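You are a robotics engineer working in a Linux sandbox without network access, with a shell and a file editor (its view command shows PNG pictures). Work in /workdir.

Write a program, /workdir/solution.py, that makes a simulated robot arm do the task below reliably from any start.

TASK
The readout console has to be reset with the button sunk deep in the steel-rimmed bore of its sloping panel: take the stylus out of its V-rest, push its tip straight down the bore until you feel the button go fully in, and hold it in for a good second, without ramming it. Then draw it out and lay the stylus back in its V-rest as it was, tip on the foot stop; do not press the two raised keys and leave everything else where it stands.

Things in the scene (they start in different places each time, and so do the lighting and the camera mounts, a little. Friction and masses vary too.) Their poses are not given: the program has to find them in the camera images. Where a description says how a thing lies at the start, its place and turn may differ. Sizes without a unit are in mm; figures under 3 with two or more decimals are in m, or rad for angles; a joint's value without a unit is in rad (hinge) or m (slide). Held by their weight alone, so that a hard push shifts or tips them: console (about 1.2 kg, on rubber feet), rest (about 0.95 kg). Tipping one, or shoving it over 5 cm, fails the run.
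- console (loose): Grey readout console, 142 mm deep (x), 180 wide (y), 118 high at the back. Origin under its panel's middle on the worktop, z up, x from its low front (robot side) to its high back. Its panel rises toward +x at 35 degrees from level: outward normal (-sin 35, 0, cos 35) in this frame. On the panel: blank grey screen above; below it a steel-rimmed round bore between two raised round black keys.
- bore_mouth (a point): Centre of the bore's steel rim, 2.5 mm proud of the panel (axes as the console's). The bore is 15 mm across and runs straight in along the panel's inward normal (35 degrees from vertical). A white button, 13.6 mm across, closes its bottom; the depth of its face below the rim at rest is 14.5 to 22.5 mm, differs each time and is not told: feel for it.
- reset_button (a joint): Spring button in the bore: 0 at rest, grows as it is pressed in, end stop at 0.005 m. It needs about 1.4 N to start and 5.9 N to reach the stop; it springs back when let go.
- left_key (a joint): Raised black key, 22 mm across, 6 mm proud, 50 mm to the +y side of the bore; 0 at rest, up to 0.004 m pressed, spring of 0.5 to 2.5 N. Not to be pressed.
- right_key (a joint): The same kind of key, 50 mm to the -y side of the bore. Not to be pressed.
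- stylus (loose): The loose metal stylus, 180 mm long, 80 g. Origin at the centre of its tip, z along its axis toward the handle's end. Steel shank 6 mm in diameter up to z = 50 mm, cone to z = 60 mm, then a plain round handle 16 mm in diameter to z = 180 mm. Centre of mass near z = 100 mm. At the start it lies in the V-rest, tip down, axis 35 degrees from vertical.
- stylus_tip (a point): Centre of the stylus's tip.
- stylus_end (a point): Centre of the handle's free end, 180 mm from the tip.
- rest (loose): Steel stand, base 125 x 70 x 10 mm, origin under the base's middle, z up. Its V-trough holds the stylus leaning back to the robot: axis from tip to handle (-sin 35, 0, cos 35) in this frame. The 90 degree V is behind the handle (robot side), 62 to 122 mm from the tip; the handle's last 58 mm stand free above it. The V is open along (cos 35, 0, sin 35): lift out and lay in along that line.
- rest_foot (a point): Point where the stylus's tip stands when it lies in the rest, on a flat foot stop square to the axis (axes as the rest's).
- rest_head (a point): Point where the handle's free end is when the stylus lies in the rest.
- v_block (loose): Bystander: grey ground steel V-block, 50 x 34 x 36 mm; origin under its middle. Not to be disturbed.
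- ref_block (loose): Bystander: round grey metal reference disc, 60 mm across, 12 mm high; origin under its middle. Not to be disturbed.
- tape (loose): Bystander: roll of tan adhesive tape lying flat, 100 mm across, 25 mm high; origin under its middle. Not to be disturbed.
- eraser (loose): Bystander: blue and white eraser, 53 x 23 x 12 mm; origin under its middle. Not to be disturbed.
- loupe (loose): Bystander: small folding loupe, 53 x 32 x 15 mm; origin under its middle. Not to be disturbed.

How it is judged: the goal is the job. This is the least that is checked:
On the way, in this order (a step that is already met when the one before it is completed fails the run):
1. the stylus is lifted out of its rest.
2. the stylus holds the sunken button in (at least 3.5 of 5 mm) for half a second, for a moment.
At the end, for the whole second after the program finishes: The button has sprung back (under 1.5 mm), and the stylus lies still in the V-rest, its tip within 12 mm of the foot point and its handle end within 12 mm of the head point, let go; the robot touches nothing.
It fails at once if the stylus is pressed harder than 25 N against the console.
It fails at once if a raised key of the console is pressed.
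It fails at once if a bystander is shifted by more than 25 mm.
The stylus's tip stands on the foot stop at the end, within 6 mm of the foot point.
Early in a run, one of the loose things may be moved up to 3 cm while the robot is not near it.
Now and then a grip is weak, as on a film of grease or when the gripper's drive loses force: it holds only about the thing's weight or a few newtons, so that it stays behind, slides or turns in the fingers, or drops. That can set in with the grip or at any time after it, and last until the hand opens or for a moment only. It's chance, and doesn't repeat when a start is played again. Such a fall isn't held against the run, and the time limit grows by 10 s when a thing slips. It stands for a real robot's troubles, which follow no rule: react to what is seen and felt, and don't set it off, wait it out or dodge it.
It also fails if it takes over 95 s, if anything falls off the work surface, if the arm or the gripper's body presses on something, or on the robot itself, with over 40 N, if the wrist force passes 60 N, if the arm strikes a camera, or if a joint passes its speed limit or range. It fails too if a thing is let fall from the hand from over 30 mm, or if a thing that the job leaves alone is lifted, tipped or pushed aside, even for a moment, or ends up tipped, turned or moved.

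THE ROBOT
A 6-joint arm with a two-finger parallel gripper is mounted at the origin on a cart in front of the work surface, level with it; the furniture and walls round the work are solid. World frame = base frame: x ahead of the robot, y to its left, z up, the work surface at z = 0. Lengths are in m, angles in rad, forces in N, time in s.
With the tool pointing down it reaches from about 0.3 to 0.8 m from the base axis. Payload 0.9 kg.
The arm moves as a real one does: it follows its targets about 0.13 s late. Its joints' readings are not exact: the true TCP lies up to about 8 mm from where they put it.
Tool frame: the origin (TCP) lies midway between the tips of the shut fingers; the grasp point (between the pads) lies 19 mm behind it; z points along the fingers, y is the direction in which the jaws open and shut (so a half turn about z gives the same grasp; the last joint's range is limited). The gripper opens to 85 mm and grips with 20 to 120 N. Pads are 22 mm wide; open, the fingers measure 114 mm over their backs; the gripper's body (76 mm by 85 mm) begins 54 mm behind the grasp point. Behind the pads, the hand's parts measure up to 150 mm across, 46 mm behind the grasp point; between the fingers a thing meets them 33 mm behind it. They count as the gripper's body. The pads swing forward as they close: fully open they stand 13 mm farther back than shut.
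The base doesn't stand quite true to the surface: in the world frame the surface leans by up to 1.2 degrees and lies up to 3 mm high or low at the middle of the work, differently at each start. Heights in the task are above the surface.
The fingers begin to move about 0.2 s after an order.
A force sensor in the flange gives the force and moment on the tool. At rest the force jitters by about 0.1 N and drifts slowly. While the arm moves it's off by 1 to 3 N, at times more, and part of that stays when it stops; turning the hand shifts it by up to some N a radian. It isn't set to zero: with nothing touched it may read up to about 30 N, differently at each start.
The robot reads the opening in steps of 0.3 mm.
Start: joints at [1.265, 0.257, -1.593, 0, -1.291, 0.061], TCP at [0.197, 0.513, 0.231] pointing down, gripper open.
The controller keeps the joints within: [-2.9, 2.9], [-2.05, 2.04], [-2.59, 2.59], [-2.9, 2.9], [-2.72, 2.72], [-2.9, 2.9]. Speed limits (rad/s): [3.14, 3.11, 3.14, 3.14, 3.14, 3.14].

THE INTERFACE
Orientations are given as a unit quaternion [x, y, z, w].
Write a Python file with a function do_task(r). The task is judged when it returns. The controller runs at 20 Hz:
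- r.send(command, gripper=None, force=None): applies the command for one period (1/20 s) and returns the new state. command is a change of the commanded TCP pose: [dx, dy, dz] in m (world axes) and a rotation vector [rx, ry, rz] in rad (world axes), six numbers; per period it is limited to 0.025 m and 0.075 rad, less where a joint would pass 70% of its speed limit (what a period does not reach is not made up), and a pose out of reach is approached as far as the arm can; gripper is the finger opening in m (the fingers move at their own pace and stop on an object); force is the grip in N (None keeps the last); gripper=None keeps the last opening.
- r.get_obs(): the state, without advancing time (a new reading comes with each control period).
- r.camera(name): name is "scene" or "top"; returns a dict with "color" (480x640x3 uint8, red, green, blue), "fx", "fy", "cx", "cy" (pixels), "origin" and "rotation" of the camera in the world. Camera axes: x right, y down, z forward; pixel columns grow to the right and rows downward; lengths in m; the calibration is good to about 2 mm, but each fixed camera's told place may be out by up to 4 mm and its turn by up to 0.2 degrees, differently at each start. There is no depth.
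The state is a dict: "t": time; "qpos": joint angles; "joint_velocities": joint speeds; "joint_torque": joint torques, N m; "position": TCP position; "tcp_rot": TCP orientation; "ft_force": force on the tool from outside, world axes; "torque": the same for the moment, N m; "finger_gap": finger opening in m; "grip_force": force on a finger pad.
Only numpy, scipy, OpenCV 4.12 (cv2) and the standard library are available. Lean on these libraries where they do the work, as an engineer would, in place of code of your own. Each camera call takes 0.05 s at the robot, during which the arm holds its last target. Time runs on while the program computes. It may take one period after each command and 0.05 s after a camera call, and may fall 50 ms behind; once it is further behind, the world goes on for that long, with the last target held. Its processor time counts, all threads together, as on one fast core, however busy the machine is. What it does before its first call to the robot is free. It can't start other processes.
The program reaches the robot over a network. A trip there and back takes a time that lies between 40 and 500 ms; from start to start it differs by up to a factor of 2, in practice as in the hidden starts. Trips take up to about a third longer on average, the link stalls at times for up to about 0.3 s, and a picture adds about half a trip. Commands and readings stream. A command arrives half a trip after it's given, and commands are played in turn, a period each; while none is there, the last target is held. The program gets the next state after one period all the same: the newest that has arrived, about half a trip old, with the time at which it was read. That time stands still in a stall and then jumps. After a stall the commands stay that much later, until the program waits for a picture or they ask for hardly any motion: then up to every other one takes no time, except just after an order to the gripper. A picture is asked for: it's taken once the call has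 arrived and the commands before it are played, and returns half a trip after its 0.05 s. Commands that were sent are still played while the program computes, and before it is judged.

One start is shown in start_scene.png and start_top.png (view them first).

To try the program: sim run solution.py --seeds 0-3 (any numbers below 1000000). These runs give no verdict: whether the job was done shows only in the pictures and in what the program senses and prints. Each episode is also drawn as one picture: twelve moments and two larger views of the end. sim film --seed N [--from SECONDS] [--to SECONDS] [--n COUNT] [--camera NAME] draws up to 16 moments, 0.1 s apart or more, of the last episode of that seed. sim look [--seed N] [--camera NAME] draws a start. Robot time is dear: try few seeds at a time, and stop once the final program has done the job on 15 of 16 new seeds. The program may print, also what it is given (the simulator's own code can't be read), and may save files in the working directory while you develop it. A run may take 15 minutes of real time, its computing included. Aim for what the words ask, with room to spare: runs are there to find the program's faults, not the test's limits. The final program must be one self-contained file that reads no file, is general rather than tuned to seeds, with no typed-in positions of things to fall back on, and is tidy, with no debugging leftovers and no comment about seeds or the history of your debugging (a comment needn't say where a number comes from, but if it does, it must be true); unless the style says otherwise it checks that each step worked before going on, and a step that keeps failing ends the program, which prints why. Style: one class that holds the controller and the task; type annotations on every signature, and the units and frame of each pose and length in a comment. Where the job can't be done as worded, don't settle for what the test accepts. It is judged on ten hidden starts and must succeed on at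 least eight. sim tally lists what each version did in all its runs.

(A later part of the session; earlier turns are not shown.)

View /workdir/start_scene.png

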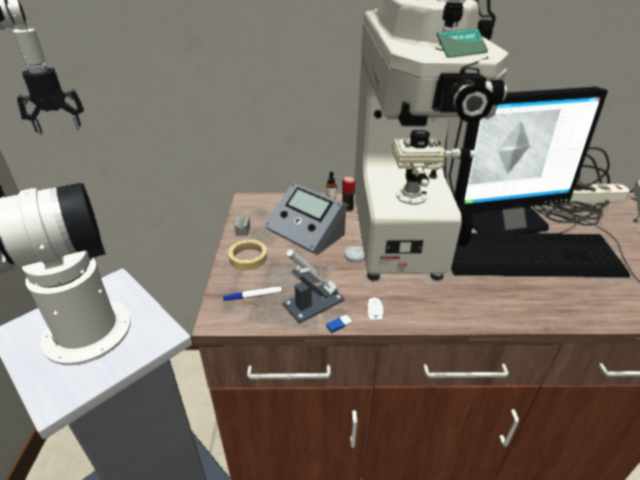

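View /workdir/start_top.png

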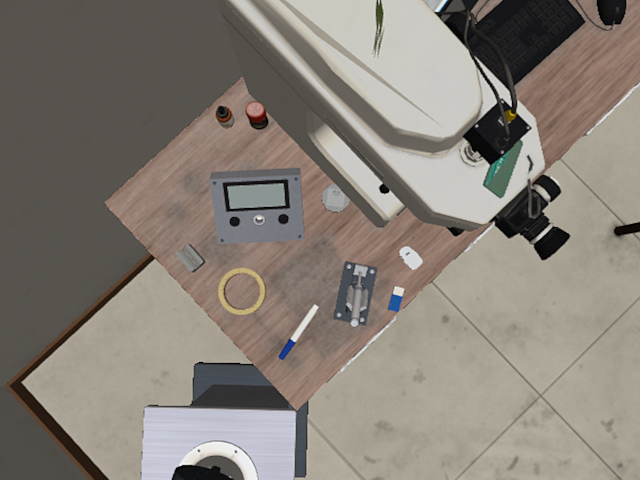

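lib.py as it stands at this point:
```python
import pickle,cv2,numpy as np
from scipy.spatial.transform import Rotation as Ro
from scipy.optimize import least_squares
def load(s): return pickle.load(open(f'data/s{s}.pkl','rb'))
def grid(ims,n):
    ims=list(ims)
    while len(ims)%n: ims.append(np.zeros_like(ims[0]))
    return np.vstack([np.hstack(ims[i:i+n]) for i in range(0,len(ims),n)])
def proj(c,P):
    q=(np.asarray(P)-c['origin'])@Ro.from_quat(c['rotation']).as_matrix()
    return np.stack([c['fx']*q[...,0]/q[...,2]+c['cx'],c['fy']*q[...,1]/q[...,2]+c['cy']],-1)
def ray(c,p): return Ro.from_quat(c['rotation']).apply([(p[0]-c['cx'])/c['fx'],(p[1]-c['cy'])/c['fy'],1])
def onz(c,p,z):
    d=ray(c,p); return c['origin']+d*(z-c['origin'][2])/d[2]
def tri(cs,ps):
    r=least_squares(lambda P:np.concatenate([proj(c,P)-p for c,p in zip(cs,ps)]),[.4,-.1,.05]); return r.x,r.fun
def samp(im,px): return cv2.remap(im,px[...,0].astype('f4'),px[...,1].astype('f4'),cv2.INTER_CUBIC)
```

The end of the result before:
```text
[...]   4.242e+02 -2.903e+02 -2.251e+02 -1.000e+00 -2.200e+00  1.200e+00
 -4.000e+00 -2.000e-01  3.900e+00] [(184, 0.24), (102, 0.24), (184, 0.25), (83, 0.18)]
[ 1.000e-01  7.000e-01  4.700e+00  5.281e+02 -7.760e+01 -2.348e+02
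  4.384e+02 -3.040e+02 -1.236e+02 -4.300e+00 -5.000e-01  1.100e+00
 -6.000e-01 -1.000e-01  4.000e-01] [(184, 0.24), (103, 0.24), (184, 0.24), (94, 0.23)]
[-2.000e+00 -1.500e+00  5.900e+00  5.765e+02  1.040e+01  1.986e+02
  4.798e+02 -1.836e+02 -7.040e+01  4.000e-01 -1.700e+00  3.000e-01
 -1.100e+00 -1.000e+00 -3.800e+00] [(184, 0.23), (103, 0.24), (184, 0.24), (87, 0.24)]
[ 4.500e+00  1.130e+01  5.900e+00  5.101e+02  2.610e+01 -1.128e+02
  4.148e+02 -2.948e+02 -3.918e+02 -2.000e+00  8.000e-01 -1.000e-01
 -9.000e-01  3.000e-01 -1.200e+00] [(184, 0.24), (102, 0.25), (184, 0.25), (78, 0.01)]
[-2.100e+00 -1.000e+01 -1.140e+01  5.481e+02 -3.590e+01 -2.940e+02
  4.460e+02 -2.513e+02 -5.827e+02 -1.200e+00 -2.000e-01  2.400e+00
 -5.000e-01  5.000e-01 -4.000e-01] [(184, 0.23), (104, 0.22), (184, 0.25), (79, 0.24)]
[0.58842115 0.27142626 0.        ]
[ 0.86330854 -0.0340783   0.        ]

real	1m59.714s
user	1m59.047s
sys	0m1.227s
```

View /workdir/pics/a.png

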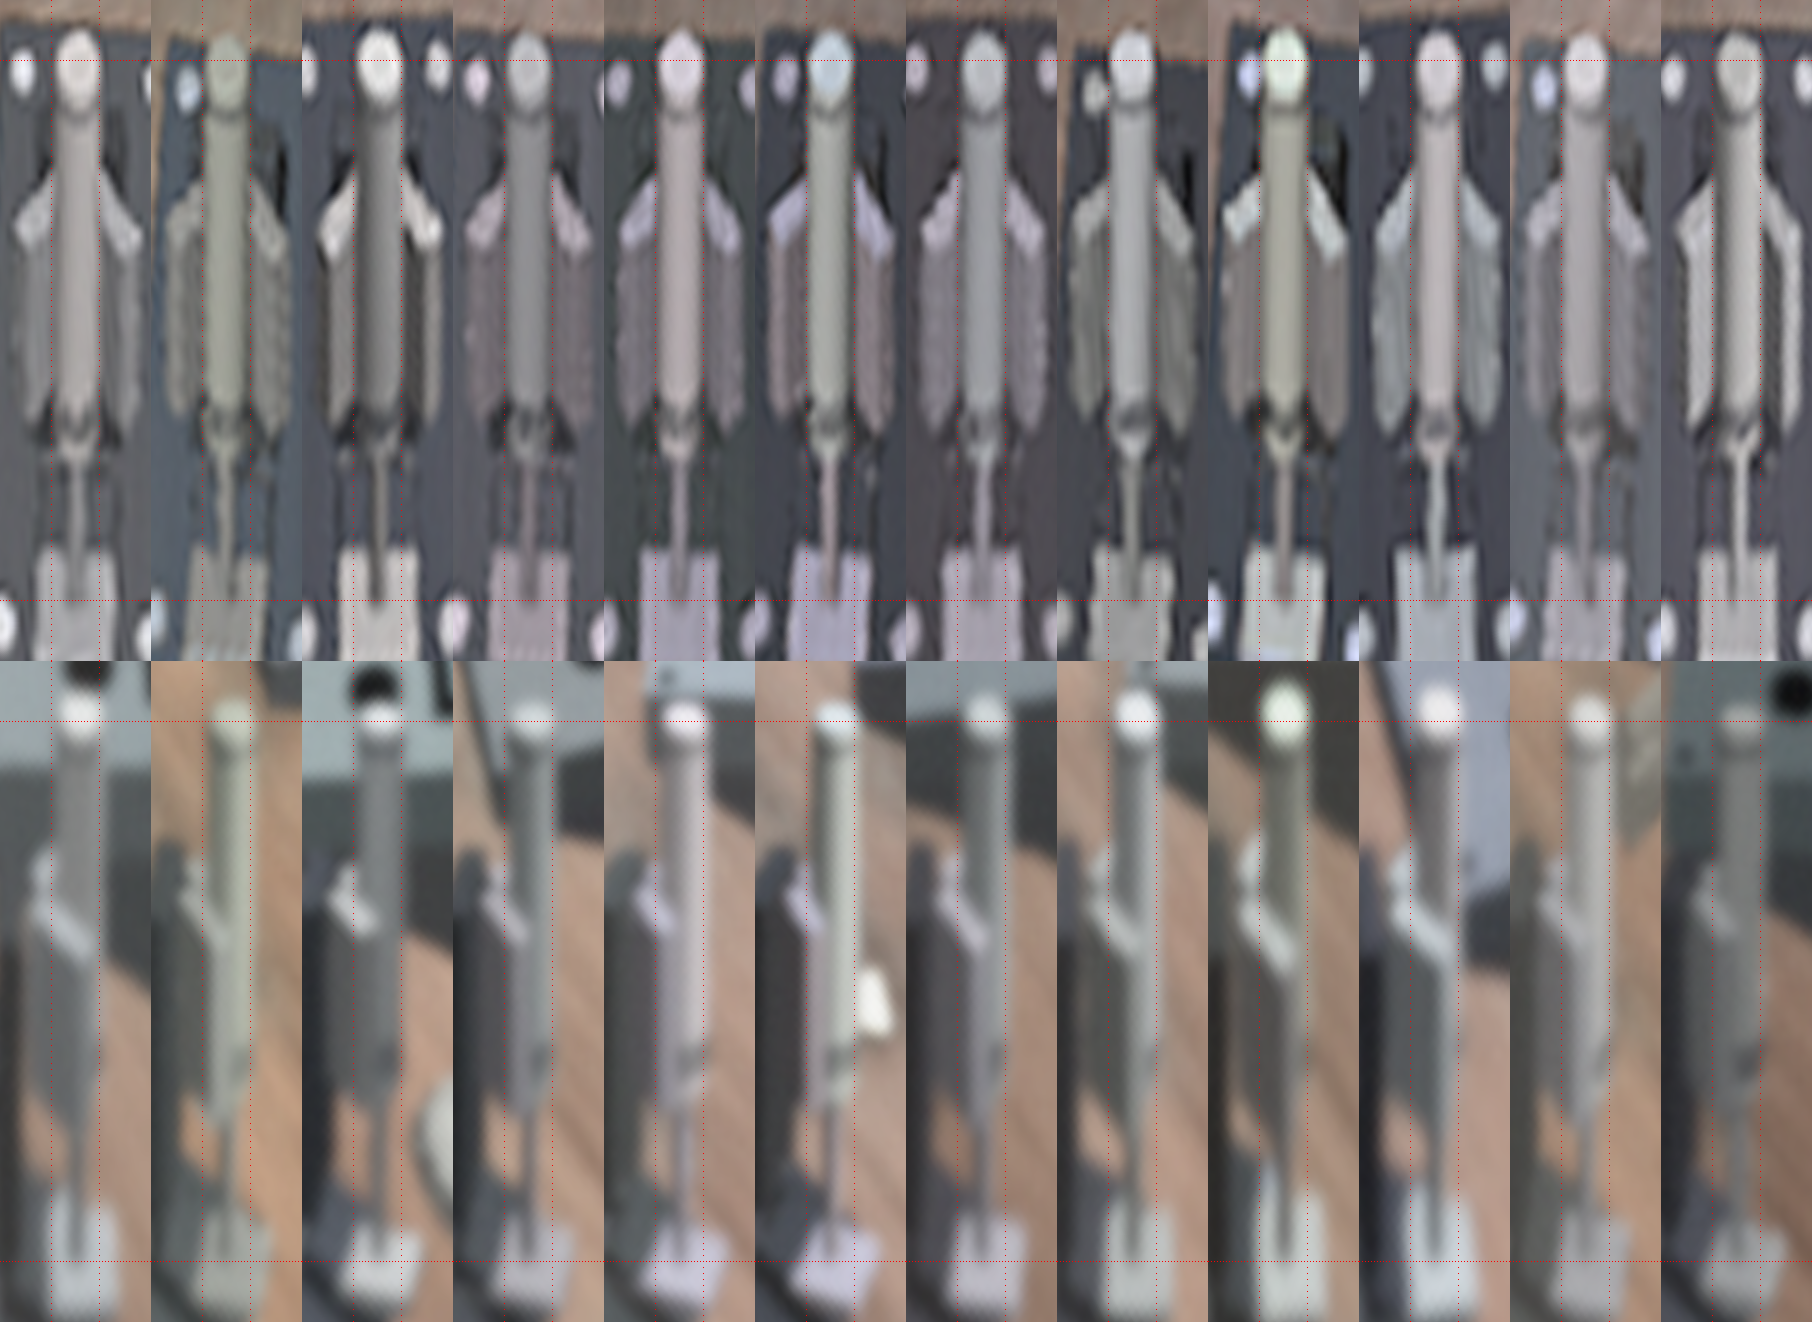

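```bash
cd /workdir; cat > kin.py <<'E'
import numpy as np, pickle
from scipy.spatial.transform import Rotation as Ro
def do_task(r):
    o=r.get_obs(); st=dict(p=o['position'].copy(),R=Ro.from_quat(o['tcp_rot'])); log=[];pics=[]
    def go(p,R,T,g=None):
        p0,R0=st['p'].copy(),st['R'];w=(R*R0.inv()).as_rotvec();n=int(T*20)
        for i in range(1,n+1):
            s=i/n;s=s*s*(3-2*s);pp=p0+s*(np.array(p)-p0);RR=Ro.from_rotvec(s*w)*R0
            o=r.send(np.r_[pp-st['p'],(RR*st['R'].inv()).as_rotvec()],gripper=g);st['p'],st['R']=pp,RR;log.append((pp,RR.as_quat(),o))
    def ori(yaw,tilt,roll): return Ro.from_euler('ZYZ',[yaw,180-tilt,roll],degrees=True)
    def hold(T,g=None): go(st['p'],st['R'],T,g)
    def pic(): pics.append({n:r.camera(n) for n in('top','scene')}|{'obs':r.get_obs()})
    pic()
    go([.36,.25,.28],ori(30,0,150),2);hold(1)
    go([.42,0,.29],ori(0,15,120),2);hold(1)
    go([.42,-.1,.28],ori(10,25,90),2,.04);hold(1);pic()
    go([.38,-.2,.25],ori(-10,30,90),2);hold(1.5);pic();hold(1.5,0.);pic()
    go([.38,-.2,.25],ori(-10,30,130),1.5);hold(1)
    pickle.dump((log,pics),open('/workdir/data/kin.pkl','wb'))
E
sim run kin.py --seeds 0
cat > kf.py <<'E'
from lib import *
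log,pics=pickle.load(open('data/kin.pkl','rb'))
np.set_printoptions(precision=3,suppress=True,linewidth=200)
for p,q,o in log[::6]: print(round(o['t'],2),o['qpos'],(o['position']-p)*1e3,(Ro.from_quat(o['tcp_rot'])*Ro.from_quat(q).inv()).as_rotvec(),o['ft_force'].round(1),round(o['finger_gap'],4))
cv2.imwrite('pics/a.png',grid([cv2.resize(p[n]['color'][y:y+240,x:x+240,::-1],None,fx=2.6,fy=2.6,interpolation=cv2.INTER_CUBIC) for n,x,y in(('top',200,150),('scene',130,90)) for p in pics[1:]],3))
E
python3 kf.py
```

View /workdir/pics/a.png

```text
seed 0: ran (22.3 s)
  peaks (forces smoothed over 0.04 s; joint_speed as a share of its limit): {'wrist_N': 0.81, 'joint_speed': 0.27}
seed 0 drawn, picture: /workdir/pics/film_13_0.png
1 run
0.99 [ 1.265  0.258 -1.594  0.    -1.291  0.061] [-0.317  0.478 -0.109] [-0.  0.  0.] [  7.4  13.8 -23. ] 0.0855
1.3 [ 1.265  0.258 -1.594  0.    -1.291  0.061] [-13.231  21.35   -4.006] [-0.     0.     0.013] [  7.5  13.7 -23. ] 0.0855
1.53 [ 1.261  0.252 -1.598  0.    -1.291  0.057] [-38.898  62.981 -10.797] [ 0.001 -0.     0.039] [  6.1  14.8 -23.2] 0.0855
1.89 [ 1.196  0.188 -1.66   0.    -1.292  0.015] [-50.164  82.278 -14.462] [ 0.002 -0.001  0.049] [  8.   14.9 -23.3] 0.0855
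2.17 [ 1.103  0.114 -1.723  0.    -1.303 -0.048] [-56.387  92.271 -16.265] [ 0.002 -0.001  0.055] [  6.3  14.5 -23.5] 0.0855
2.45 [ 0.988  0.045 -1.775  0.    -1.32  -0.131] [-53.893  88.192 -15.364] [ 0.002 -0.001  0.052] [  7.3  15.1 -23.6] 0.0855
2.75 [ 0.853 -0.009 -1.806  0.    -1.342 -0.232] [-37.478  61.518 -10.322] [ 0.002 -0.002  0.036] [  8.   14.6 -24. ] 0.0855
3.11 [ 0.724 -0.038 -1.813  0.    -1.363 -0.33 ] [-9.254 15.488 -1.86 ] [ 0.002 -0.002  0.007] [  9.1  14.  -23.5] 0.0855
3.35 [ 0.69  -0.04  -1.813  0.    -1.369 -0.358] [-2.084  2.485 -0.74 ] [-0.     0.     0.001] [  7.7  13.2 -23.1] 0.0855
3.7 [ 0.683 -0.041 -1.813  0.    -1.37  -0.364] [-0.582 -0.311 -0.472] [-0.001  0.001  0.   ] [  7.1  14.4 -23.4] 0.0855
3.98 [ 0.683 -0.041 -1.811  0.    -1.37  -0.364] [-0.139  0.61   0.318] [0. 0. 0.] [  7.4  13.9 -23.3] 0.0855
4.25 [ 0.683 -0.041 -1.811  0.    -1.37  -0.364] [-4.766 20.536 -0.274] [0.001 0.02  0.   ] [  7.5  14.3 -23.3] 0.0855
4.58 [ 0.674 -0.049 -1.815 -0.    -1.37  -0.374] [-13.514  57.916  -0.014] [0.004 0.06  0.001] [  8.   14.4 -23.3] 0.0855
4.82 [ 0.638 -0.081 -1.847 -0.015 -1.353 -0.406] [-21.517  90.426  -2.452] [0.002 0.094 0.   ] [  8.2  14.2 -23.6] 0.0855
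5.18 [ 0.531 -0.159 -1.917 -0.043 -1.309 -0.506] [-21.528  90.443  -2.75 ] [0.002 0.094 0.   ] [  7.4  12.6 -23.5] 0.0855
5.48 [ 0.41  -0.221 -1.97  -0.057 -1.263 -0.623] [-19.936  83.639  -2.367] [0.002 0.086 0.   ] [  7.9  13.5 -23.3] 0.0855
5.74 [ 0.292 -0.262 -2.003 -0.059 -1.218 -0.74 ] [-15.489  64.791  -1.416] [-0.     0.067 -0.   ] [  8.5  13.9 -21.8] 0.0855
6.07 [ 0.162 -0.288 -2.024 -0.045 -1.169 -0.872] [-5.301 20.937  0.435] [-0.003  0.022 -0.001] [  8.4  14.7 -22.6] 0.0855
6.39 [ 0.102 -0.292 -2.029 -0.029 -1.146 -0.937] [-0.303  1.021  0.673] [-0.001  0.001 -0.001] [  8.5  13.7 -22.6] 0.0855
6.69 [ 0.098 -0.292 -2.029 -0.027 -1.144 -0.942] [0.099 0.316 0.613] [ 0.001 -0.001  0.001] [  8.1  14.3 -22.4] 0.0855
6.99 [ 0.098 -0.292 -2.029 -0.027 -1.144 -0.942] [0.101 0.585 0.63 ] [ 0.001 -0.    -0.001] [  8.1  14.5 -22.4] 0.0855
7.31 [ 0.098 -0.292 -2.029 -0.027 -1.144 -0.942] [0.096 8.516 1.419] [ 0.014  0.015 -0.053] [  8.1  14.5 -22.6] 0.0855
7.61 [ 0.087 -0.297 -2.034 -0.024 -1.136 -0.981] [ 0.101 21.276  2.445] [ 0.035  0.039 -0.139] [  8.3  14.6 -23.1] 0.065
7.89 [ 0.053 -0.311 -2.05  -0.012 -1.114 -1.092] [ 0.063 31.83   3.652] [ 0.053  0.059 -0.21 ] [  8.1  14.8 -22.4] 0.0399
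8.2 [-0.006 -0.33  -2.07   0.015 -1.081 -1.279] [ 0.042 36.632  4.211] [ 0.061  0.068 -0.242] [  6.4  14.7 -22.4] 0.0399
8.5 [-0.087 -0.346 -2.09   0.065 -1.044 -1.525] [ 0.077 34.507  3.953] [ 0.057  0.064 -0.226] [  6.3  15.2 -23.2] 0.0399
8.8 [-0.179 -0.352 -2.101  0.132 -1.017 -1.792] [ 0.022 24.216  2.968] [ 0.041  0.045 -0.159] [  5.6  14.7 -23.8] 0.0399
9.1 [-0.256 -0.352 -2.103  0.195 -1.004 -2.012] [-0.108  8.75   3.115] [ 0.015  0.013 -0.059] [  3.9  14.1 -24.1] 0.0399
9.41 [-0.295 -0.347 -2.103  0.229 -1.001 -2.122] [-0.573  0.414  1.937] [ 0.001 -0.002 -0.004] [  3.8  14.1 -23.6] 0.0399
9.69 [-0.296 -0.343 -2.103  0.231 -1.001 -2.129] [-0.458  0.388  0.1  ] [0.001 0.001 0.   ] [  4.1  13.5 -23.7] 0.0399
11.06 [-0.296 -0.342 -2.102  0.231 -1.001 -2.129] [0.161 0.413 0.586] [0.001 0.    0.001] [  4.1  13.  -23.6] 0.0399
11.33 [-0.296 -0.342 -2.102  0.231 -1.001 -2.129] [3.337 8.359 2.976] [0.001 0.007 0.029] [  3.9  13.3 -23.5] 0.0399
11.65 [-0.3   -0.342 -2.102  0.231 -0.997 -2.128] [10.652 22.825  8.418] [0.    0.018 0.081] [  4.2  14.  -22.7] 0.0399
11.93 [-0.323 -0.351 -2.118  0.231 -0.982 -2.12 ] [14.699 35.13  10.857] [0.001 0.031 0.123] [  5.8  14.1 -23.5] 0.0399
12.22 [-0.365 -0.368 -2.146  0.232 -0.953 -2.106] [16.008 39.688 12.467] [0.001 0.035 0.138] [  4.8  14.5 -23.3] 0.0399
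12.55 [-0.422 -0.384 -2.178  0.235 -0.913 -2.088] [13.931 34.753 10.932] [0.001 0.03  0.121] [  5.4  15.1 -23. ] 0.0399
12.86 [-0.476 -0.393 -2.205  0.239 -0.874 -2.073] [ 9.618 24.027  7.683] [0.001 0.021 0.083] [  5.6  13.9 -23.8] 0.0399
13.14 [-0.515 -0.397 -2.223  0.242 -0.845 -2.062] [3.812 9.569 3.329] [0.001 0.008 0.033] [  6.5  13.5 -23.7] 0.0399
13.46 [-0.536 -0.398 -2.232  0.245 -0.829 -2.056] [0.251 0.711 0.662] [0.001 0.    0.002] [  5.5  14.9 -23.6] 0.0399
13.74 [-0.537 -0.398 -2.232  0.245 -0.828 -2.056] [0.16  0.329 0.575] [ 0.001 -0.     0.001] [  5.9  14.7 -23.6] 0.0399
14.05 [-0.537 -0.398 -2.232  0.245 -0.828 -2.056] [0.141 0.338 0.548] [ 0.001 -0.     0.001] [  5.6  14.9 -23.7] 0.0399
14.34 [-0.537 -0.398 -2.232  0.245 -0.828 -2.056] [0.139 0.338 0.537] [ 0.001 -0.     0.001] [  5.6  14.8 -23.6] 0.0399
15.68 [-0.537 -0.398 -2.232  0.245 -0.828 -2.056] [0.144 0.333 0.557] [ 0.001 -0.     0.001] [  6.   14.8 -23.6] 0.0399
16.02 [-0.537 -0.398 -2.232  0.245 -0.828 -2.056] [0.142 0.333 0.554] [ 0.001 -0.     0.001] [  5.7  14.8 -23.6] 0.0399
16.26 [-0.537 -0.398 -2.232  0.245 -0.828 -2.056] [0.139 0.325 0.554] [ 0.001 -0.     0.001] [  5.8  14.9 -23.7] 0.0128
16.56 [-0.537 -0.398 -2.232  0.245 -0.828 -2.056] [0.142 0.327 0.549] [ 0.001 -0.     0.001] [  5.7  14.6 -23.7] 0.0
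16.9 [-0.537 -0.398 -2.232  0.245 -0.828 -2.056] [0.135 0.334 0.546] [ 0.001 -0.     0.001] [  5.8  14.8 -23.6] 0.0
18.28 [-0.537 -0.398 -2.232  0.245 -0.828 -2.056] [0.136 0.334 0.544] [-0.009  0.001  0.018] [  5.9  14.7 -23.8] 0.0
18.58 [-0.537 -0.398 -2.232  0.245 -0.828 -2.053] [0.134 0.343 0.535] [-0.072  0.013  0.129] [  5.9  14.6 -23.5] 0.0
18.87 [-0.537 -0.398 -2.232  0.245 -0.828 -2.013] [0.145 0.33  0.544] [-0.15   0.026  0.266] [  6.8  14.3 -23.7] 0.0
19.18 [-0.537 -0.398 -2.232  0.245 -0.828 -1.853] [0.142 0.34  0.539] [-0.169  0.03   0.299] [  6.6  14.5 -22.9] 0.0
19.43 [-0.537 -0.398 -2.232  0.245 -0.828 -1.685] [0.155 0.308 0.561] [-0.15   0.026  0.267] [  8.5  14.5 -22.5] 0.0
19.77 [-0.537 -0.398 -2.233  0.245 -0.828 -1.474] [0.08  0.345 0.325] [-0.056  0.01   0.101] [  9.7  13.3 -21.6] 0.0
20.09 [-0.537 -0.399 -2.233  0.245 -0.828 -1.365] [0.054 0.354 0.492] [-0.003  0.     0.007] [ 10.4  13.7 -21.4] 0.0
20.39 [-0.537 -0.399 -2.233  0.245 -0.827 -1.358] [0.133 0.283 0.551] [ 0.    -0.001  0.001] [ 10.3  13.2 -21.2] 0.0
```

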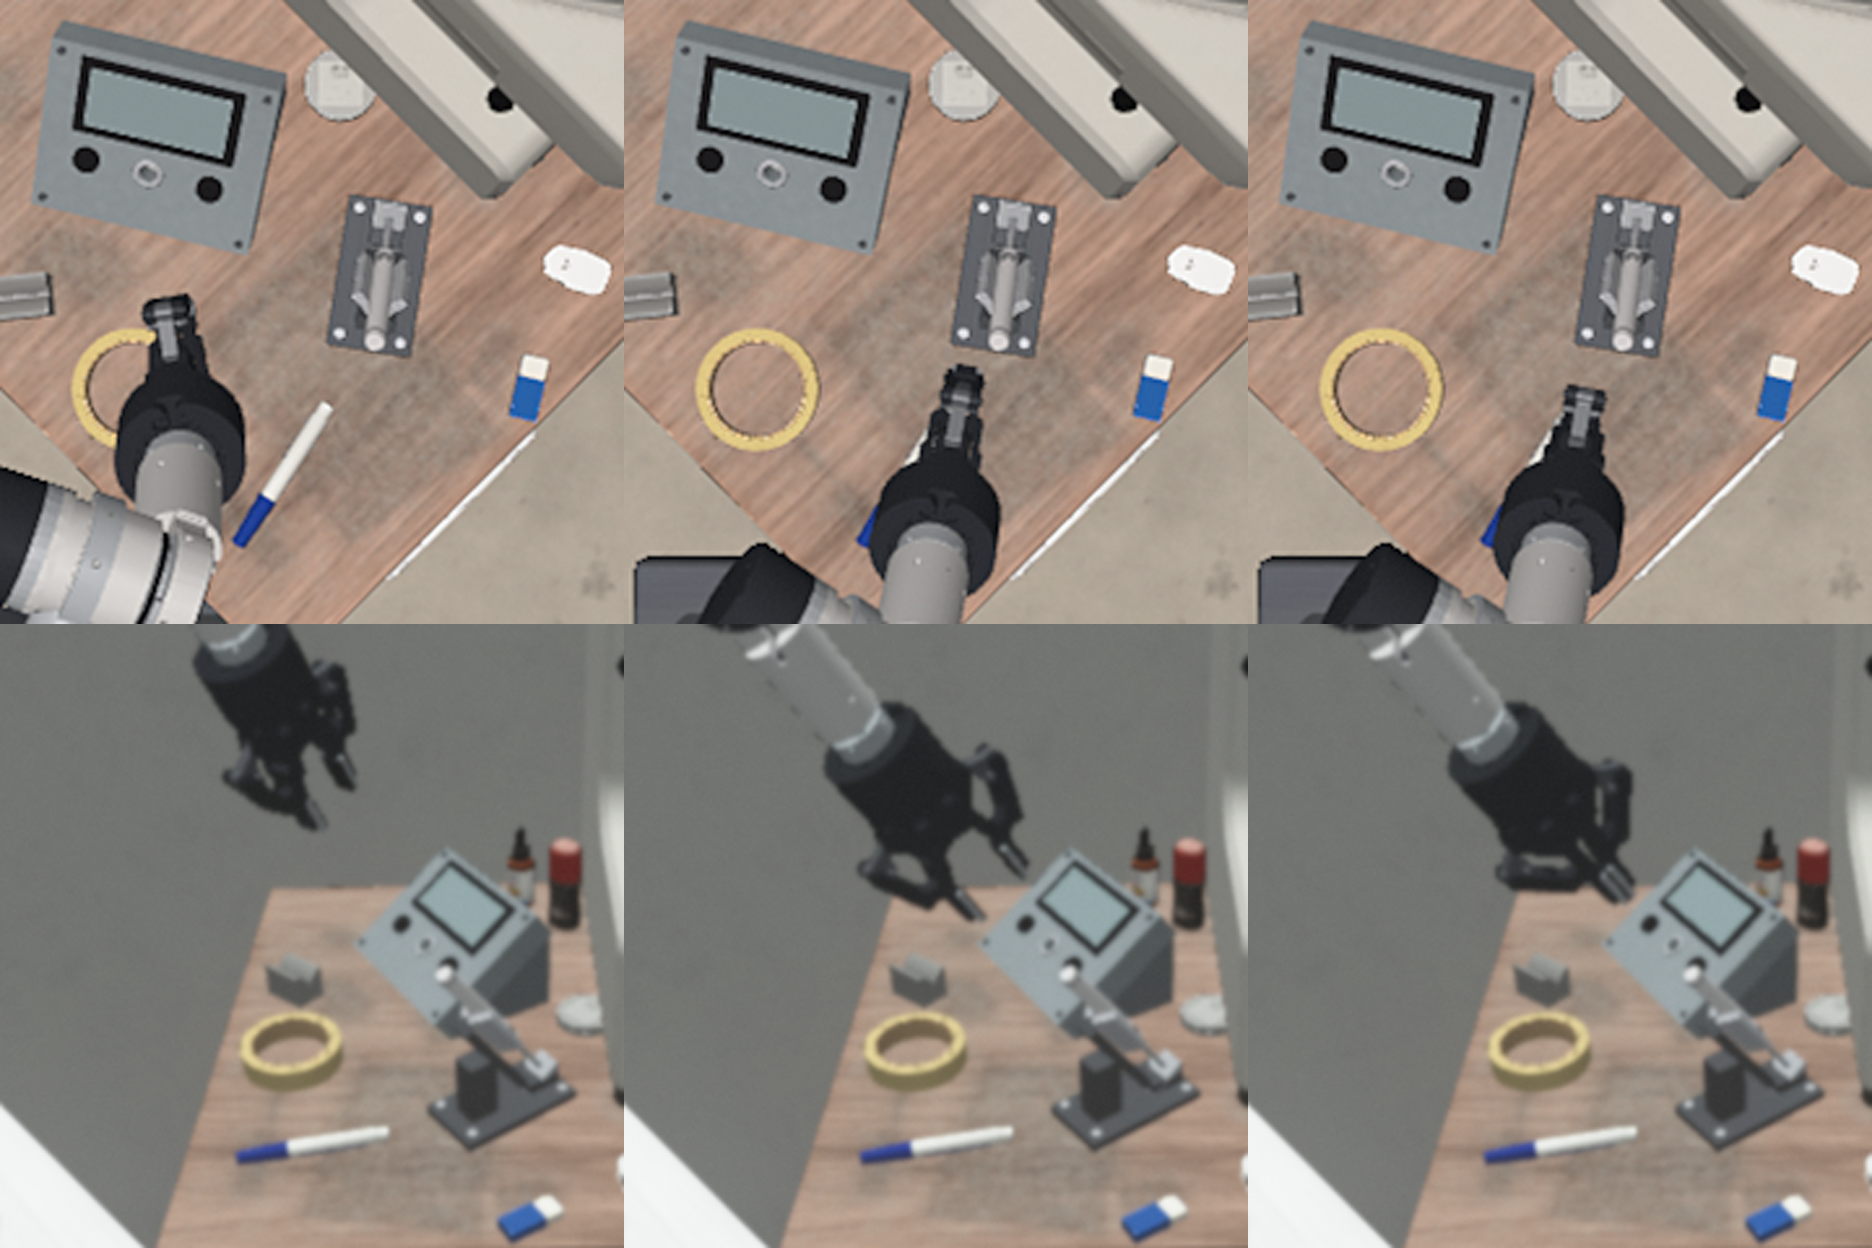

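```bash
cd /workdir; cat > solution.py <<'E'
"""Reset the readout console with the stylus, then lay the stylus back in its rest.

Units: m, rad, N and s. A pose is a 4 x 4 matrix from the named frame to the world.
Frames:
  world    the robot's base frame as the top camera sees it
  robot    the base frame as the joint readings give it: world = robot + hand offset
  tool     origin at the TCP, z along the fingers, y across the jaws
  console, rest, stylus    as in the task's description
"""
from typing import Any, Callable

import cv2
import numpy as np
from scipy.optimize import least_squares
from scipy.spatial.transform import Rotation
from scipy.special import ndtr

Array = np.ndarray
View = dict[str, Any]  # one camera's picture and calibration

PERIOD = 0.05  # s
CAMERAS = ("top", "scene")
BLUR = {"top": 0.55, "scene": 1.15}  # pixels, standard deviation

# Unit vectors. NORMAL and SLOPE hold in the console frame and in the rest frame alike.
X, Y, Z = np.eye(3)
LEAN = np.radians(35)
NORMAL = np.array([-np.sin(LEAN), 0, np.cos(LEAN)])  # out of the bore; tip to handle in the rest
SLOPE = np.array([np.cos(LEAN), 0, np.sin(LEAN)])  # up the panel; out of the V

MOUTH = np.array([0, 0, 0.0637])  # m, bore mouth in the console frame as used here (origin below it)
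FOOT = np.array([0.047, 0, 0.0248])  # m, foot point in the rest frame
WORK_MIDDLE = np.array([0.48, -0.15, 0])  # m, world: the surface's height and lean refer to it

# The layout vector: surface height (m) and lean about x and y (rad); x, y (m) and yaw (rad) of the
# console and of the rest; shift (m) and turn (rad) of the scene camera. All in world axes.
PLACE = {"console": slice(3, 6), "rest": slice(6, 9)}
LAYOUT_SPREAD = np.array([0.005, 0.01, 0.01] + [10.0] * 6 + [0.004] * 3 + [0.003] * 3)

# Lengths in the stylus frame, m.
SHANK_RADIUS, HANDLE_RADIUS = 0.003, 0.008
SHOULDER, LENGTH = 0.055, 0.180  # middle of the cone; free end
GRIP_AT = 0.135  # where the fingertips stand on the handle

OPEN_GAP = 0.040  # m
GRIP_FORCE = 60.0  # N


class ConsoleReset:
    """The arm's controller, the perception and the steps of the task."""

    def __init__(self, robot: Any) -> None:
        self.templates = self.make_templates()
        self.robot = robot
        self.state = robot.get_obs()
        self.command = self.reading()  # commanded tool pose, robot frame
        self.offset = np.zeros(3)  # m, world axes: where the hand is seen minus where it is read
        self.layout = np.zeros(len(LAYOUT_SPREAD))
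        self.background: list[View] = []
        self.tip = np.array([0, 0, GRIP_AT])  # m, held stylus's tip in the tool frame
        self.axis = -Z  # held stylus's axis, tip to handle, in the tool frame

    # ---------------------------------------------------------------- geometry

    @staticmethod
    def pose(rotation: Array, origin: Array) -> Array:
        """Pose from a 3 x 3 rotation and an origin (m)."""
        result = np.eye(4)
        result[:3, :3], result[:3, 3] = rotation, origin
        return result

    @staticmethod
    def carry(pose: Array, points: Array) -> Array:
        """Points (m) of a pose's own frame, in its parent frame."""
        return points @ pose[:3, :3].T + pose[:3, 3]

    @staticmethod
    def unit(vectors: Array) -> Array:
        return vectors / np.linalg.norm(vectors, axis=-1, keepdims=True)

    def frame(self, thing: str, layout: Array | None = None) -> Array:
        """World pose of the console or the rest, standing on the leaning surface."""
        layout = self.layout if layout is None else layout
        x, y, yaw = layout[PLACE[thing]]
        lean = cv2.Rodrigues(np.array([layout[1], layout[2], 0]))[0]
        origin = WORK_MIDDLE + lean @ (np.array([x, y, 0]) - WORK_MIDDLE) + layout[0] * Z
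        return self.pose(lean @ cv2.Rodrigues(yaw * Z)[0], origin)

    # ---------------------------------------------------------------- cameras

    def look(self) -> list[View]:
        """A picture from each camera, taken once the commands sent so far are played."""
        views = []
        for name in CAMERAS:
            view = dict(self.robot.camera(name), name=name)
            view["color"] = view["color"].astype(np.float32)
            view["grey"] = cv2.cvtColor(view["color"], cv2.COLOR_RGB2GRAY)
            view["axes"] = Rotation.from_quat(view["rotation"]).as_matrix()
            views.append(view)
        self.state = self.robot.get_obs()
        return views

    def project(self, view: View, points: Array, layout: Array | None = None) -> Array:
        """Pixels (column, row) of world points (m)."""
        layout = self.layout if layout is None else layout
        origin, axes = view["origin"], view["axes"]
        if view["name"] == "scene":
            origin, axes = origin + layout[9:12], cv2.Rodrigues(layout[12:15])[0] @ axes
        local = (points - origin) @ axes
        return local[..., :2] / local[..., 2:] * [view["fx"], view["fy"]] + [view["cx"], view["cy"]]

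    @staticmethod
    def sample(image: Array, pixels: Array) -> Array:
        """Image values at a two-dimensional array of (column, row) positions."""
        return cv2.remap(image, pixels.astype(np.float32), None, cv2.INTER_LINEAR)

    # ---------------------------------------------------------------- console and rest

    @staticmethod
    def make_templates() -> dict[str, tuple[Array, float]]:
        """Each thing from above at 4 mm a pixel (dark -1, light 1), and its height (m)."""
        x, y = np.meshgrid(*[np.arange(-108, 108) + 0.5] * 2)  # mm, the thing's frame
        up, y = x / np.cos(LEAN), abs(y)
        bezel = (abs(up - 56.3) < 33) & (y < 65) & ~((abs(up - 55.8) < 26) & (y < 57))
        console = np.where(bezel | (np.hypot(up, y - 50) < 11.5), -1.0, 0.5) * ((abs(up - 35) < 62) & (y < 76))
        x = abs(x)
        base = (x < 62.5) & (y < 35) & (np.hypot(x - 52, y - 25) > 4.5)
        rest = np.where(base, -1.0, 1.0) * ((x < 71) & (y < 43) & ((y > 18) | (x > 58)))
        shrink = dict(dsize=None, fx=0.25, fy=0.25, interpolation=cv2.INTER_AREA)
        return {"console": (cv2.resize(console.astype(np.float32), **shrink), 0.075),
                "rest": (cv2.resize(rest[24:-24, 24:-24].astype(np.float32), **shrink), 0.010)}

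    def detect(self, top: View, thing: str) -> Array:
        """Rough x, y (m) and yaw (rad) of a thing in the world, by template search within reach."""
        template, height = self.templates[thing]
        xs, ys = np.arange(0.20, 0.80, 0.004), np.arange(-0.52, 0.28, 0.004)  # m, world
        plane = np.stack(np.broadcast_arrays(xs[None], ys[:, None], height), axis=-1)
        plan = self.sample(cv2.GaussianBlur(top["grey"], (0, 0), 0.8), self.project(top, plane))
        middle = (len(template) - 1) / 2
        found = []
        for degrees in range(-60, 61, 5):
            turned = cv2.warpAffine(template, cv2.getRotationMatrix2D((middle, middle), -degrees, 1), template.shape)
            _, score, _, corner = cv2.minMaxLoc(cv2.matchTemplate(plan, turned, cv2.TM_CCOEFF_NORMED))
            found.append((score, *(np.add(corner, middle) * 0.004 + [xs[0], ys[0]]), np.radians(degrees)))
        return np.array(max(found)[1:])

    def outline(self, thing: str, eye: Array) -> tuple[Array, Array]:
        """Points (m) and tangents of a thing's sharp edges, dark side to the left.

        They and the camera position `eye` (m) are in the thing's frame.
        """
        def rectangle(middle: Array, half_a: Array, half_b: Array) -> Array:
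            corners = middle + np.array([-half_a - half_b, half_a - half_b, half_a + half_b, half_b - half_a])
            return np.array([(a + s * (b - a), self.unit(b - a))
                             for a, b in zip(corners, np.roll(corners, -1, axis=0))
                             for s in np.linspace(0.07, 0.93, round(np.linalg.norm(b - a) / 0.006))])

        def circle(middle: Array, radius: float, a: Array, b: Array, count: int) -> Array:
            return np.array([(middle + radius * (np.cos(s) * a + np.sin(s) * b), np.cos(s) * b - np.sin(s) * a)
                             for s in np.arange(count) * 2 * np.pi / count])

        if thing == "console":
            parts = [rectangle(MOUTH + 0.0563 * SLOPE - 0.0005 * NORMAL, 0.0327 * SLOPE, 0.0647 * Y),
                     rectangle(MOUTH + 0.0558 * SLOPE - 0.0005 * NORMAL, 0.0565 * Y, 0.0257 * SLOPE)]
            parts += [circle(MOUTH + y * Y + 0.0005 * NORMAL, 0.0115, SLOPE, Y, 20) for y in (-0.05, 0.05)]
        else:
            base = rectangle(0.010 * Z, 0.0625 * X, 0.035 * Y)
            facing = np.sum(np.cross(base[:, 1], Z) * (eye - base[:, 0]), axis=1) > 0
            base[facing, 0, 2] = 0.001  # a side that faces the camera ends at its lower edge
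            parts = [base] + [circle(np.array([x, y, 0.0122]), 0.0045, Y, X, 8)
                              for x in (-0.052, 0.052) for y in (-0.025, 0.025)]
        edges = np.concatenate(parts)
        return edges[:, 0], edges[:, 1]

    def find_edges(self, view: View, points: Array, tangents: Array, reach: float) -> tuple[Array, Array, Array]:
        """Pixel and normal of the edge within `reach` pixels of each world point (m), and if there is one."""
        pixels = self.project(view, points)
        normals = self.unit(self.project(view, points + 0.001 * tangents) - pixels)[:, ::-1] * [-1, 1]
        steps = np.arange(-reach - 0.5, reach + 0.6, 0.25)
        profile = self.sample(view["grey"], pixels[:, None] + steps[:, None] * normals[:, None])
        rise, steps = profile[:, 4:] - profile[:, :-4], steps[2:-2]
        peak, strength = rise.argmax(axis=1), rise.max(axis=1)
        weight = np.maximum(rise - 0.6 * strength[:, None], 1e-9) * (abs(steps - steps[peak, None]) <= 1)
        shift = weight @ steps / weight.sum(axis=1)
        return pixels + shift[:, None] * normals, normals, (peak > 0) & (peak < len(steps) - 1) & (strength > 4)

    def fit_layout(self, views: list[View], things: tuple[str, ...], free: slice) -> float:
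        """Fit part of the layout vector to the things' edges; the share of edges that agree, at worst."""
        models = []
        for view in views:
            for thing in things:
                eye = self.carry(np.linalg.inv(self.frame(thing)), view["origin"])
                models.append((view, thing, *self.outline(thing, eye)))

        def misses(layout: Array) -> list[Array]:
            frames = {thing: self.frame(thing, layout) for thing in things}
            return [np.sum((self.project(view, self.carry(frames[thing], points), layout) - pixels) * normals, 1)[seen]
                    for (view, thing, points, _), (pixels, normals, seen) in zip(models, edges)]

        def residual(values: Array) -> Array:
            layout = self.layout.copy()
            layout[free] = values
            return np.concatenate(misses(layout) + [0.5 * layout / LAYOUT_SPREAD])

        for reach in (5, 3, 2, 2):
            edges = [self.find_edges(view, self.carry(self.frame(thing), points),
                                     tangents @ self.frame(thing)[:3, :3].T, reach)
                     for view, thing, points, tangents in models]
            self.layout[free] = least_squares(residual, self.layout[free], loss="cauchy", f_scale=reach / 4,
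                                              x_scale=0.005, max_nfev=5).x
        return min(np.sum(abs(miss) < 0.8) / len(model[2]) for miss, model in zip(misses(self.layout), models))

    # ---------------------------------------------------------------- hand and stylus

    @staticmethod
    def hand_solids(gap: float) -> list[Array]:
        """Corner points (m, tool frame) of the convex solids that make up the hand at a jaw gap (m)."""
        ring = np.stack([np.cos(np.arange(12) * np.pi / 6), np.sin(np.arange(12) * np.pi / 6)], axis=1)
        swing = np.arcsin((gap / 2 - 0.0057) / 0.0575)
        crank = swing - 0.819
        # The finger's joints as (y, z).
        root = np.array([0.0132, -0.1017])
        knuckle = root + 0.0575 * np.array([np.sin(swing), np.cos(swing)])
        heel = knuckle + [0.018, -0.0065]
        drive = np.array([0.0306, -0.1077])
        elbow = drive + 0.0317 * np.array([np.cos(crank + 0.238), -np.sin(crank + 0.238)])
        pad = knuckle + np.array([[y, z] for y in (-0.0075, 0.0) for z in (0.005, 0.0445)])
        links = [(root, knuckle, 0.0185), (knuckle, heel, 0.0135), (heel, elbow, 0.011), (elbow, drive, 0.011)]
        profiles = [(pad, 0.011)] + [(np.vstack([a + 0.006 * ring, b + 0.006 * ring]), half) for a, b, half in links]
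        solids = [np.array([[x, side * y, z] for x in (-half, half) for y, z in profile])
                  for profile, half in profiles for side in (-1, 1)]
        body = [[0.0375 * x, 0.0375 * y, z] for x, y in ring for z in (-0.17, -0.13)]
        body += [[x, y, z] for x in (-0.02, 0.02) for y, z in ((-0.04, -0.105), (0.04, -0.105), (-0.02, -0.088), (0.02, -0.088))]
        return solids + [np.array(body)]

    def hand_cover(self, view: View, corner: Array, size: int) -> Array:
        """Share of each pixel that the hand covers, in a square of `size` pixels from `corner` on."""
        fine = np.zeros((4 * size, 4 * size), np.uint8)
        for solid in self.hand_solids(self.state["finger_gap"]):
            pixels = (self.project(view, self.carry(self.hand(), solid)) - corner + 0.5) * 4 - 0.5
            cv2.fillConvexPoly(fine, cv2.convexHull(np.round(pixels * 16).astype(np.int32)), 255, shift=4)
        cover = cv2.resize(fine, (size, size), interpolation=cv2.INTER_AREA).astype(np.float32) / 255
        return cv2.GaussianBlur(cover, (0, 0), BLUR[view["name"]])

    def locate_hand(self, views: list[View]) -> float:
        """Set the hand offset from the dark hand's outline; the match's correlation, at worst."""
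        size, margin = 64, 10  # pixels
        middle = self.carry(self.hand(), -0.045 * Z)
        seen, scores = [], []
        for view, empty in zip(views, self.background):
            pixel = self.project(view, middle)
            corner = np.round(pixel).astype(int) - size // 2
            window = np.s_[corner[1] - margin:corner[1] + size + margin, corner[0] - margin:corner[0] + size + margin]
            picture, behind = view["grey"][window], empty["grey"][window]
            cover = self.hand_cover(view, corner - margin, size + 2 * margin)
            dark = np.median(picture[cover > 0.9])
            shade = np.clip((behind - picture) / np.maximum(behind - dark, 15), 0, 1)
            match = cv2.matchTemplate(shade, cover[margin:-margin, margin:-margin], cv2.TM_CCOEFF_NORMED)
            _, score, _, peak = cv2.minMaxLoc(cv2.resize(match, None, fx=9, fy=9, interpolation=cv2.INTER_LANCZOS4))
            seen.append(pixel + (np.array(peak) - 4) / 9 - margin)
            scores.append(score)
        fit = least_squares(lambda point: np.concatenate([self.project(view, point) - pixel
                                                          for view, pixel in zip(views, seen)]), middle)
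        self.offset = self.offset + fit.x - middle
        return min(scores)

    # ---------------------------------------------------------------- motion

    def reading(self) -> Array:
        """Tool pose in the robot frame, as last read."""
        return self.pose(Rotation.from_quat(self.state["tcp_rot"]).as_matrix(), self.state["position"])

    def hand(self) -> Array:
        """Tool pose in the world, as last read."""
        return self.pose(np.eye(3), self.offset) @ self.reading()
E
cat > t1.py <<'E'
from lib import *
import solution as S,time
np.set_printoptions(precision=1,suppress=True,linewidth=200)
class Fake:
    def __init__(s,d): s.d=d
    def get_obs(s): return s.d['obs']
    def camera(s,n): return s.d[n][0] if isinstance(s.d[n],list) else s.d[n]
def start(d):
    f=Fake(d);c=S.ConsoleReset(f);v=c.look();t=time.process_time()
    for th in S.PLACE: c.layout[S.PLACE[th]]=c.detect(v[0],th)
    t1=time.process_time();l0=c.layout.copy()
    q=c.fit_layout(v,('console','rest'),slice(None));c.background=v
    print(round(t1-t,2),round(time.process_time()-t1,2),round(q,2),c.layout*1e3,(c.layout-l0)[3:9]*1e3)
    return c,f
if __name__=='__main__':
    for s in range(12): start(load(s))
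    log,pics=pickle.load(open('data/kin.pkl','rb'))
    c,f=start(pics[0]);ims=[]
    for p in pics[1:]:
        f.d=p;v=c.look();c.offset=np.zeros(3);print(c.locate_hand(v),c.offset*1e3)
        for w in v:
            co=np.round(c.project(w,c.carry(c.hand(),-.045*S.Z))).astype(int)-40
            cv=c.hand_cover(w,co,80);im=cv2.resize(w['color'][co[1]:co[1]+80,co[0]:co[0]+80],None,fx=7,fy=7,interpolation=cv2.INTER_CUBIC)*1.5
            m=(cv2.resize(cv,None,fx=7,fy=7,interpolation=cv2.INTER_CUBIC)>.5).astype('u1')
            cv2.drawContours(im,cv2.findContours(m,cv2.RETR_LIST,1)[0],-1,(255,0,0));ims.append(im.clip(0,255).astype('u1'))
    cv2.imwrite('pics/a.png',grid(ims[::2]+ims[1::2],3)[...,::-1])
E
python3 t1.py
```

View /workdir/pics/a.png

```text
0.08 0.19 0.79 [   4.5   12.2   -6.   553.8  -35.1 -231.4  479.9 -237.2 -155.4    2.4    1.9   -0.1   -1.6   -0.6   -0.1] [-4.2 -1.1 30.4 -2.1  0.8 19.1]
0.06 0.17 0.79 [  -0.1    0.9    9.8  531.2   -7.4  251.8  417.4 -297.5 -423.3   -4.5    5.7   -0.4    0.     0.4   -1.3] [ -2.8  -1.4 -10.   -0.6   0.5  13. ]
0.05 0.11 0.65 [   0.8   13.8   -9.   558.3  -20.  -212.2  487.3 -238.9 -589.9    7.5   -1.3    2.3   -1.1    0.3   -0.2] [ -3.7   2.  -37.7   1.3  -0.9  20.9]
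0.07 0.14 0.74 [  -2.3    6.9   -8.7  531.6  -49.8  117.1  446.6 -287.  -498.9    0.7   -4.8    1.6   -0.4    0.8    0.6] [ -2.4   0.2 -57.4   0.6  -1.   24.6]
0.08 0.27 0.77 [   0.    -5.4    6.6  582.4   11.7 -313.2  453.4 -247.4 -607.8   -1.1    5.3   -1.7   -0.2    1.    -3.4] [-3.6 -2.3 35.9 -0.6 -1.4  3. ]
0.07 0.2 0.74 [  -0.7   15.1   -6.1  540.8   -8.7 -144.5  397.5 -296.4 -642.3   -1.1    1.8    0.1   -0.6    0.6   -4.7] [ -1.2   1.3 -57.3  -0.5   1.6 -31.5]
0.07 0.21 0.72 [   2.1    3.3    7.5  537.8  -26.9   -6.2  484.6 -256.4 -383.9   -2.6   -2.3   -1.2   -3.4    1.    -1.4] [ -4.2  -0.9  -6.2  -1.4   1.6 -34.9]
0.08 0.19 0.69 [  -0.4   15.5  -13.   555.6  -43.1 -230.2  424.2 -290.3 -224.    -0.4   -1.     1.1   -4.7   -0.7    3.9] [ -2.4  -1.1  31.6  -1.8  -0.3 -49.5]
0.08 0.23 0.86 [   0.3    3.7    3.3  528.1  -77.5 -233.4  438.3 -303.9 -123.1   -3.4   -4.2   -0.8    3.6    0.4    1.6] [ -1.9   0.5 -58.8   0.3   2.1 -35.8]
0.07 0.09 0.34 [  -1.4   -0.3    0.4  577.     8.7  261.3  479.4 -182.7  -87.2    3.    -2.3    1.5   -0.1   -3.1   -3.6] [-1.  -1.3 -0.5  1.4 -0.7  0.1]
0.07 0.12 0.51 [   1.6    4.8    1.1  510.6   25.5  -95.6  415.6 -294.8 -354.     0.3   -0.5   -0.4   -3.1   -0.3    1.1] [-3.4 -0.5 -8.4  1.6 -0.8 -5. ]
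0.08 0.12 0.18 [   0.     0.     0.   550.   -34.  -261.8  446.  -250.  -610.9    0.     0.     0.     0.     0.     0. ] [0. 0. 0. 0. 0. 0.]
0.08 0.2 0.8 [   4.2   13.2   -5.4  553.7  -35.  -231.2  479.9 -237.2 -154.8    1.9    1.6    0.1   -1.9   -0.8   -0.1] [-4.3 -1.  30.6 -2.1  0.8 19.7]
0.8521164059638977 [ 4.9 -2.4  5.6]
0.8729842901229858 [ 1.4 -3.   6.2]
0.8719249367713928 [-0.5 -2.8  6.8]
```

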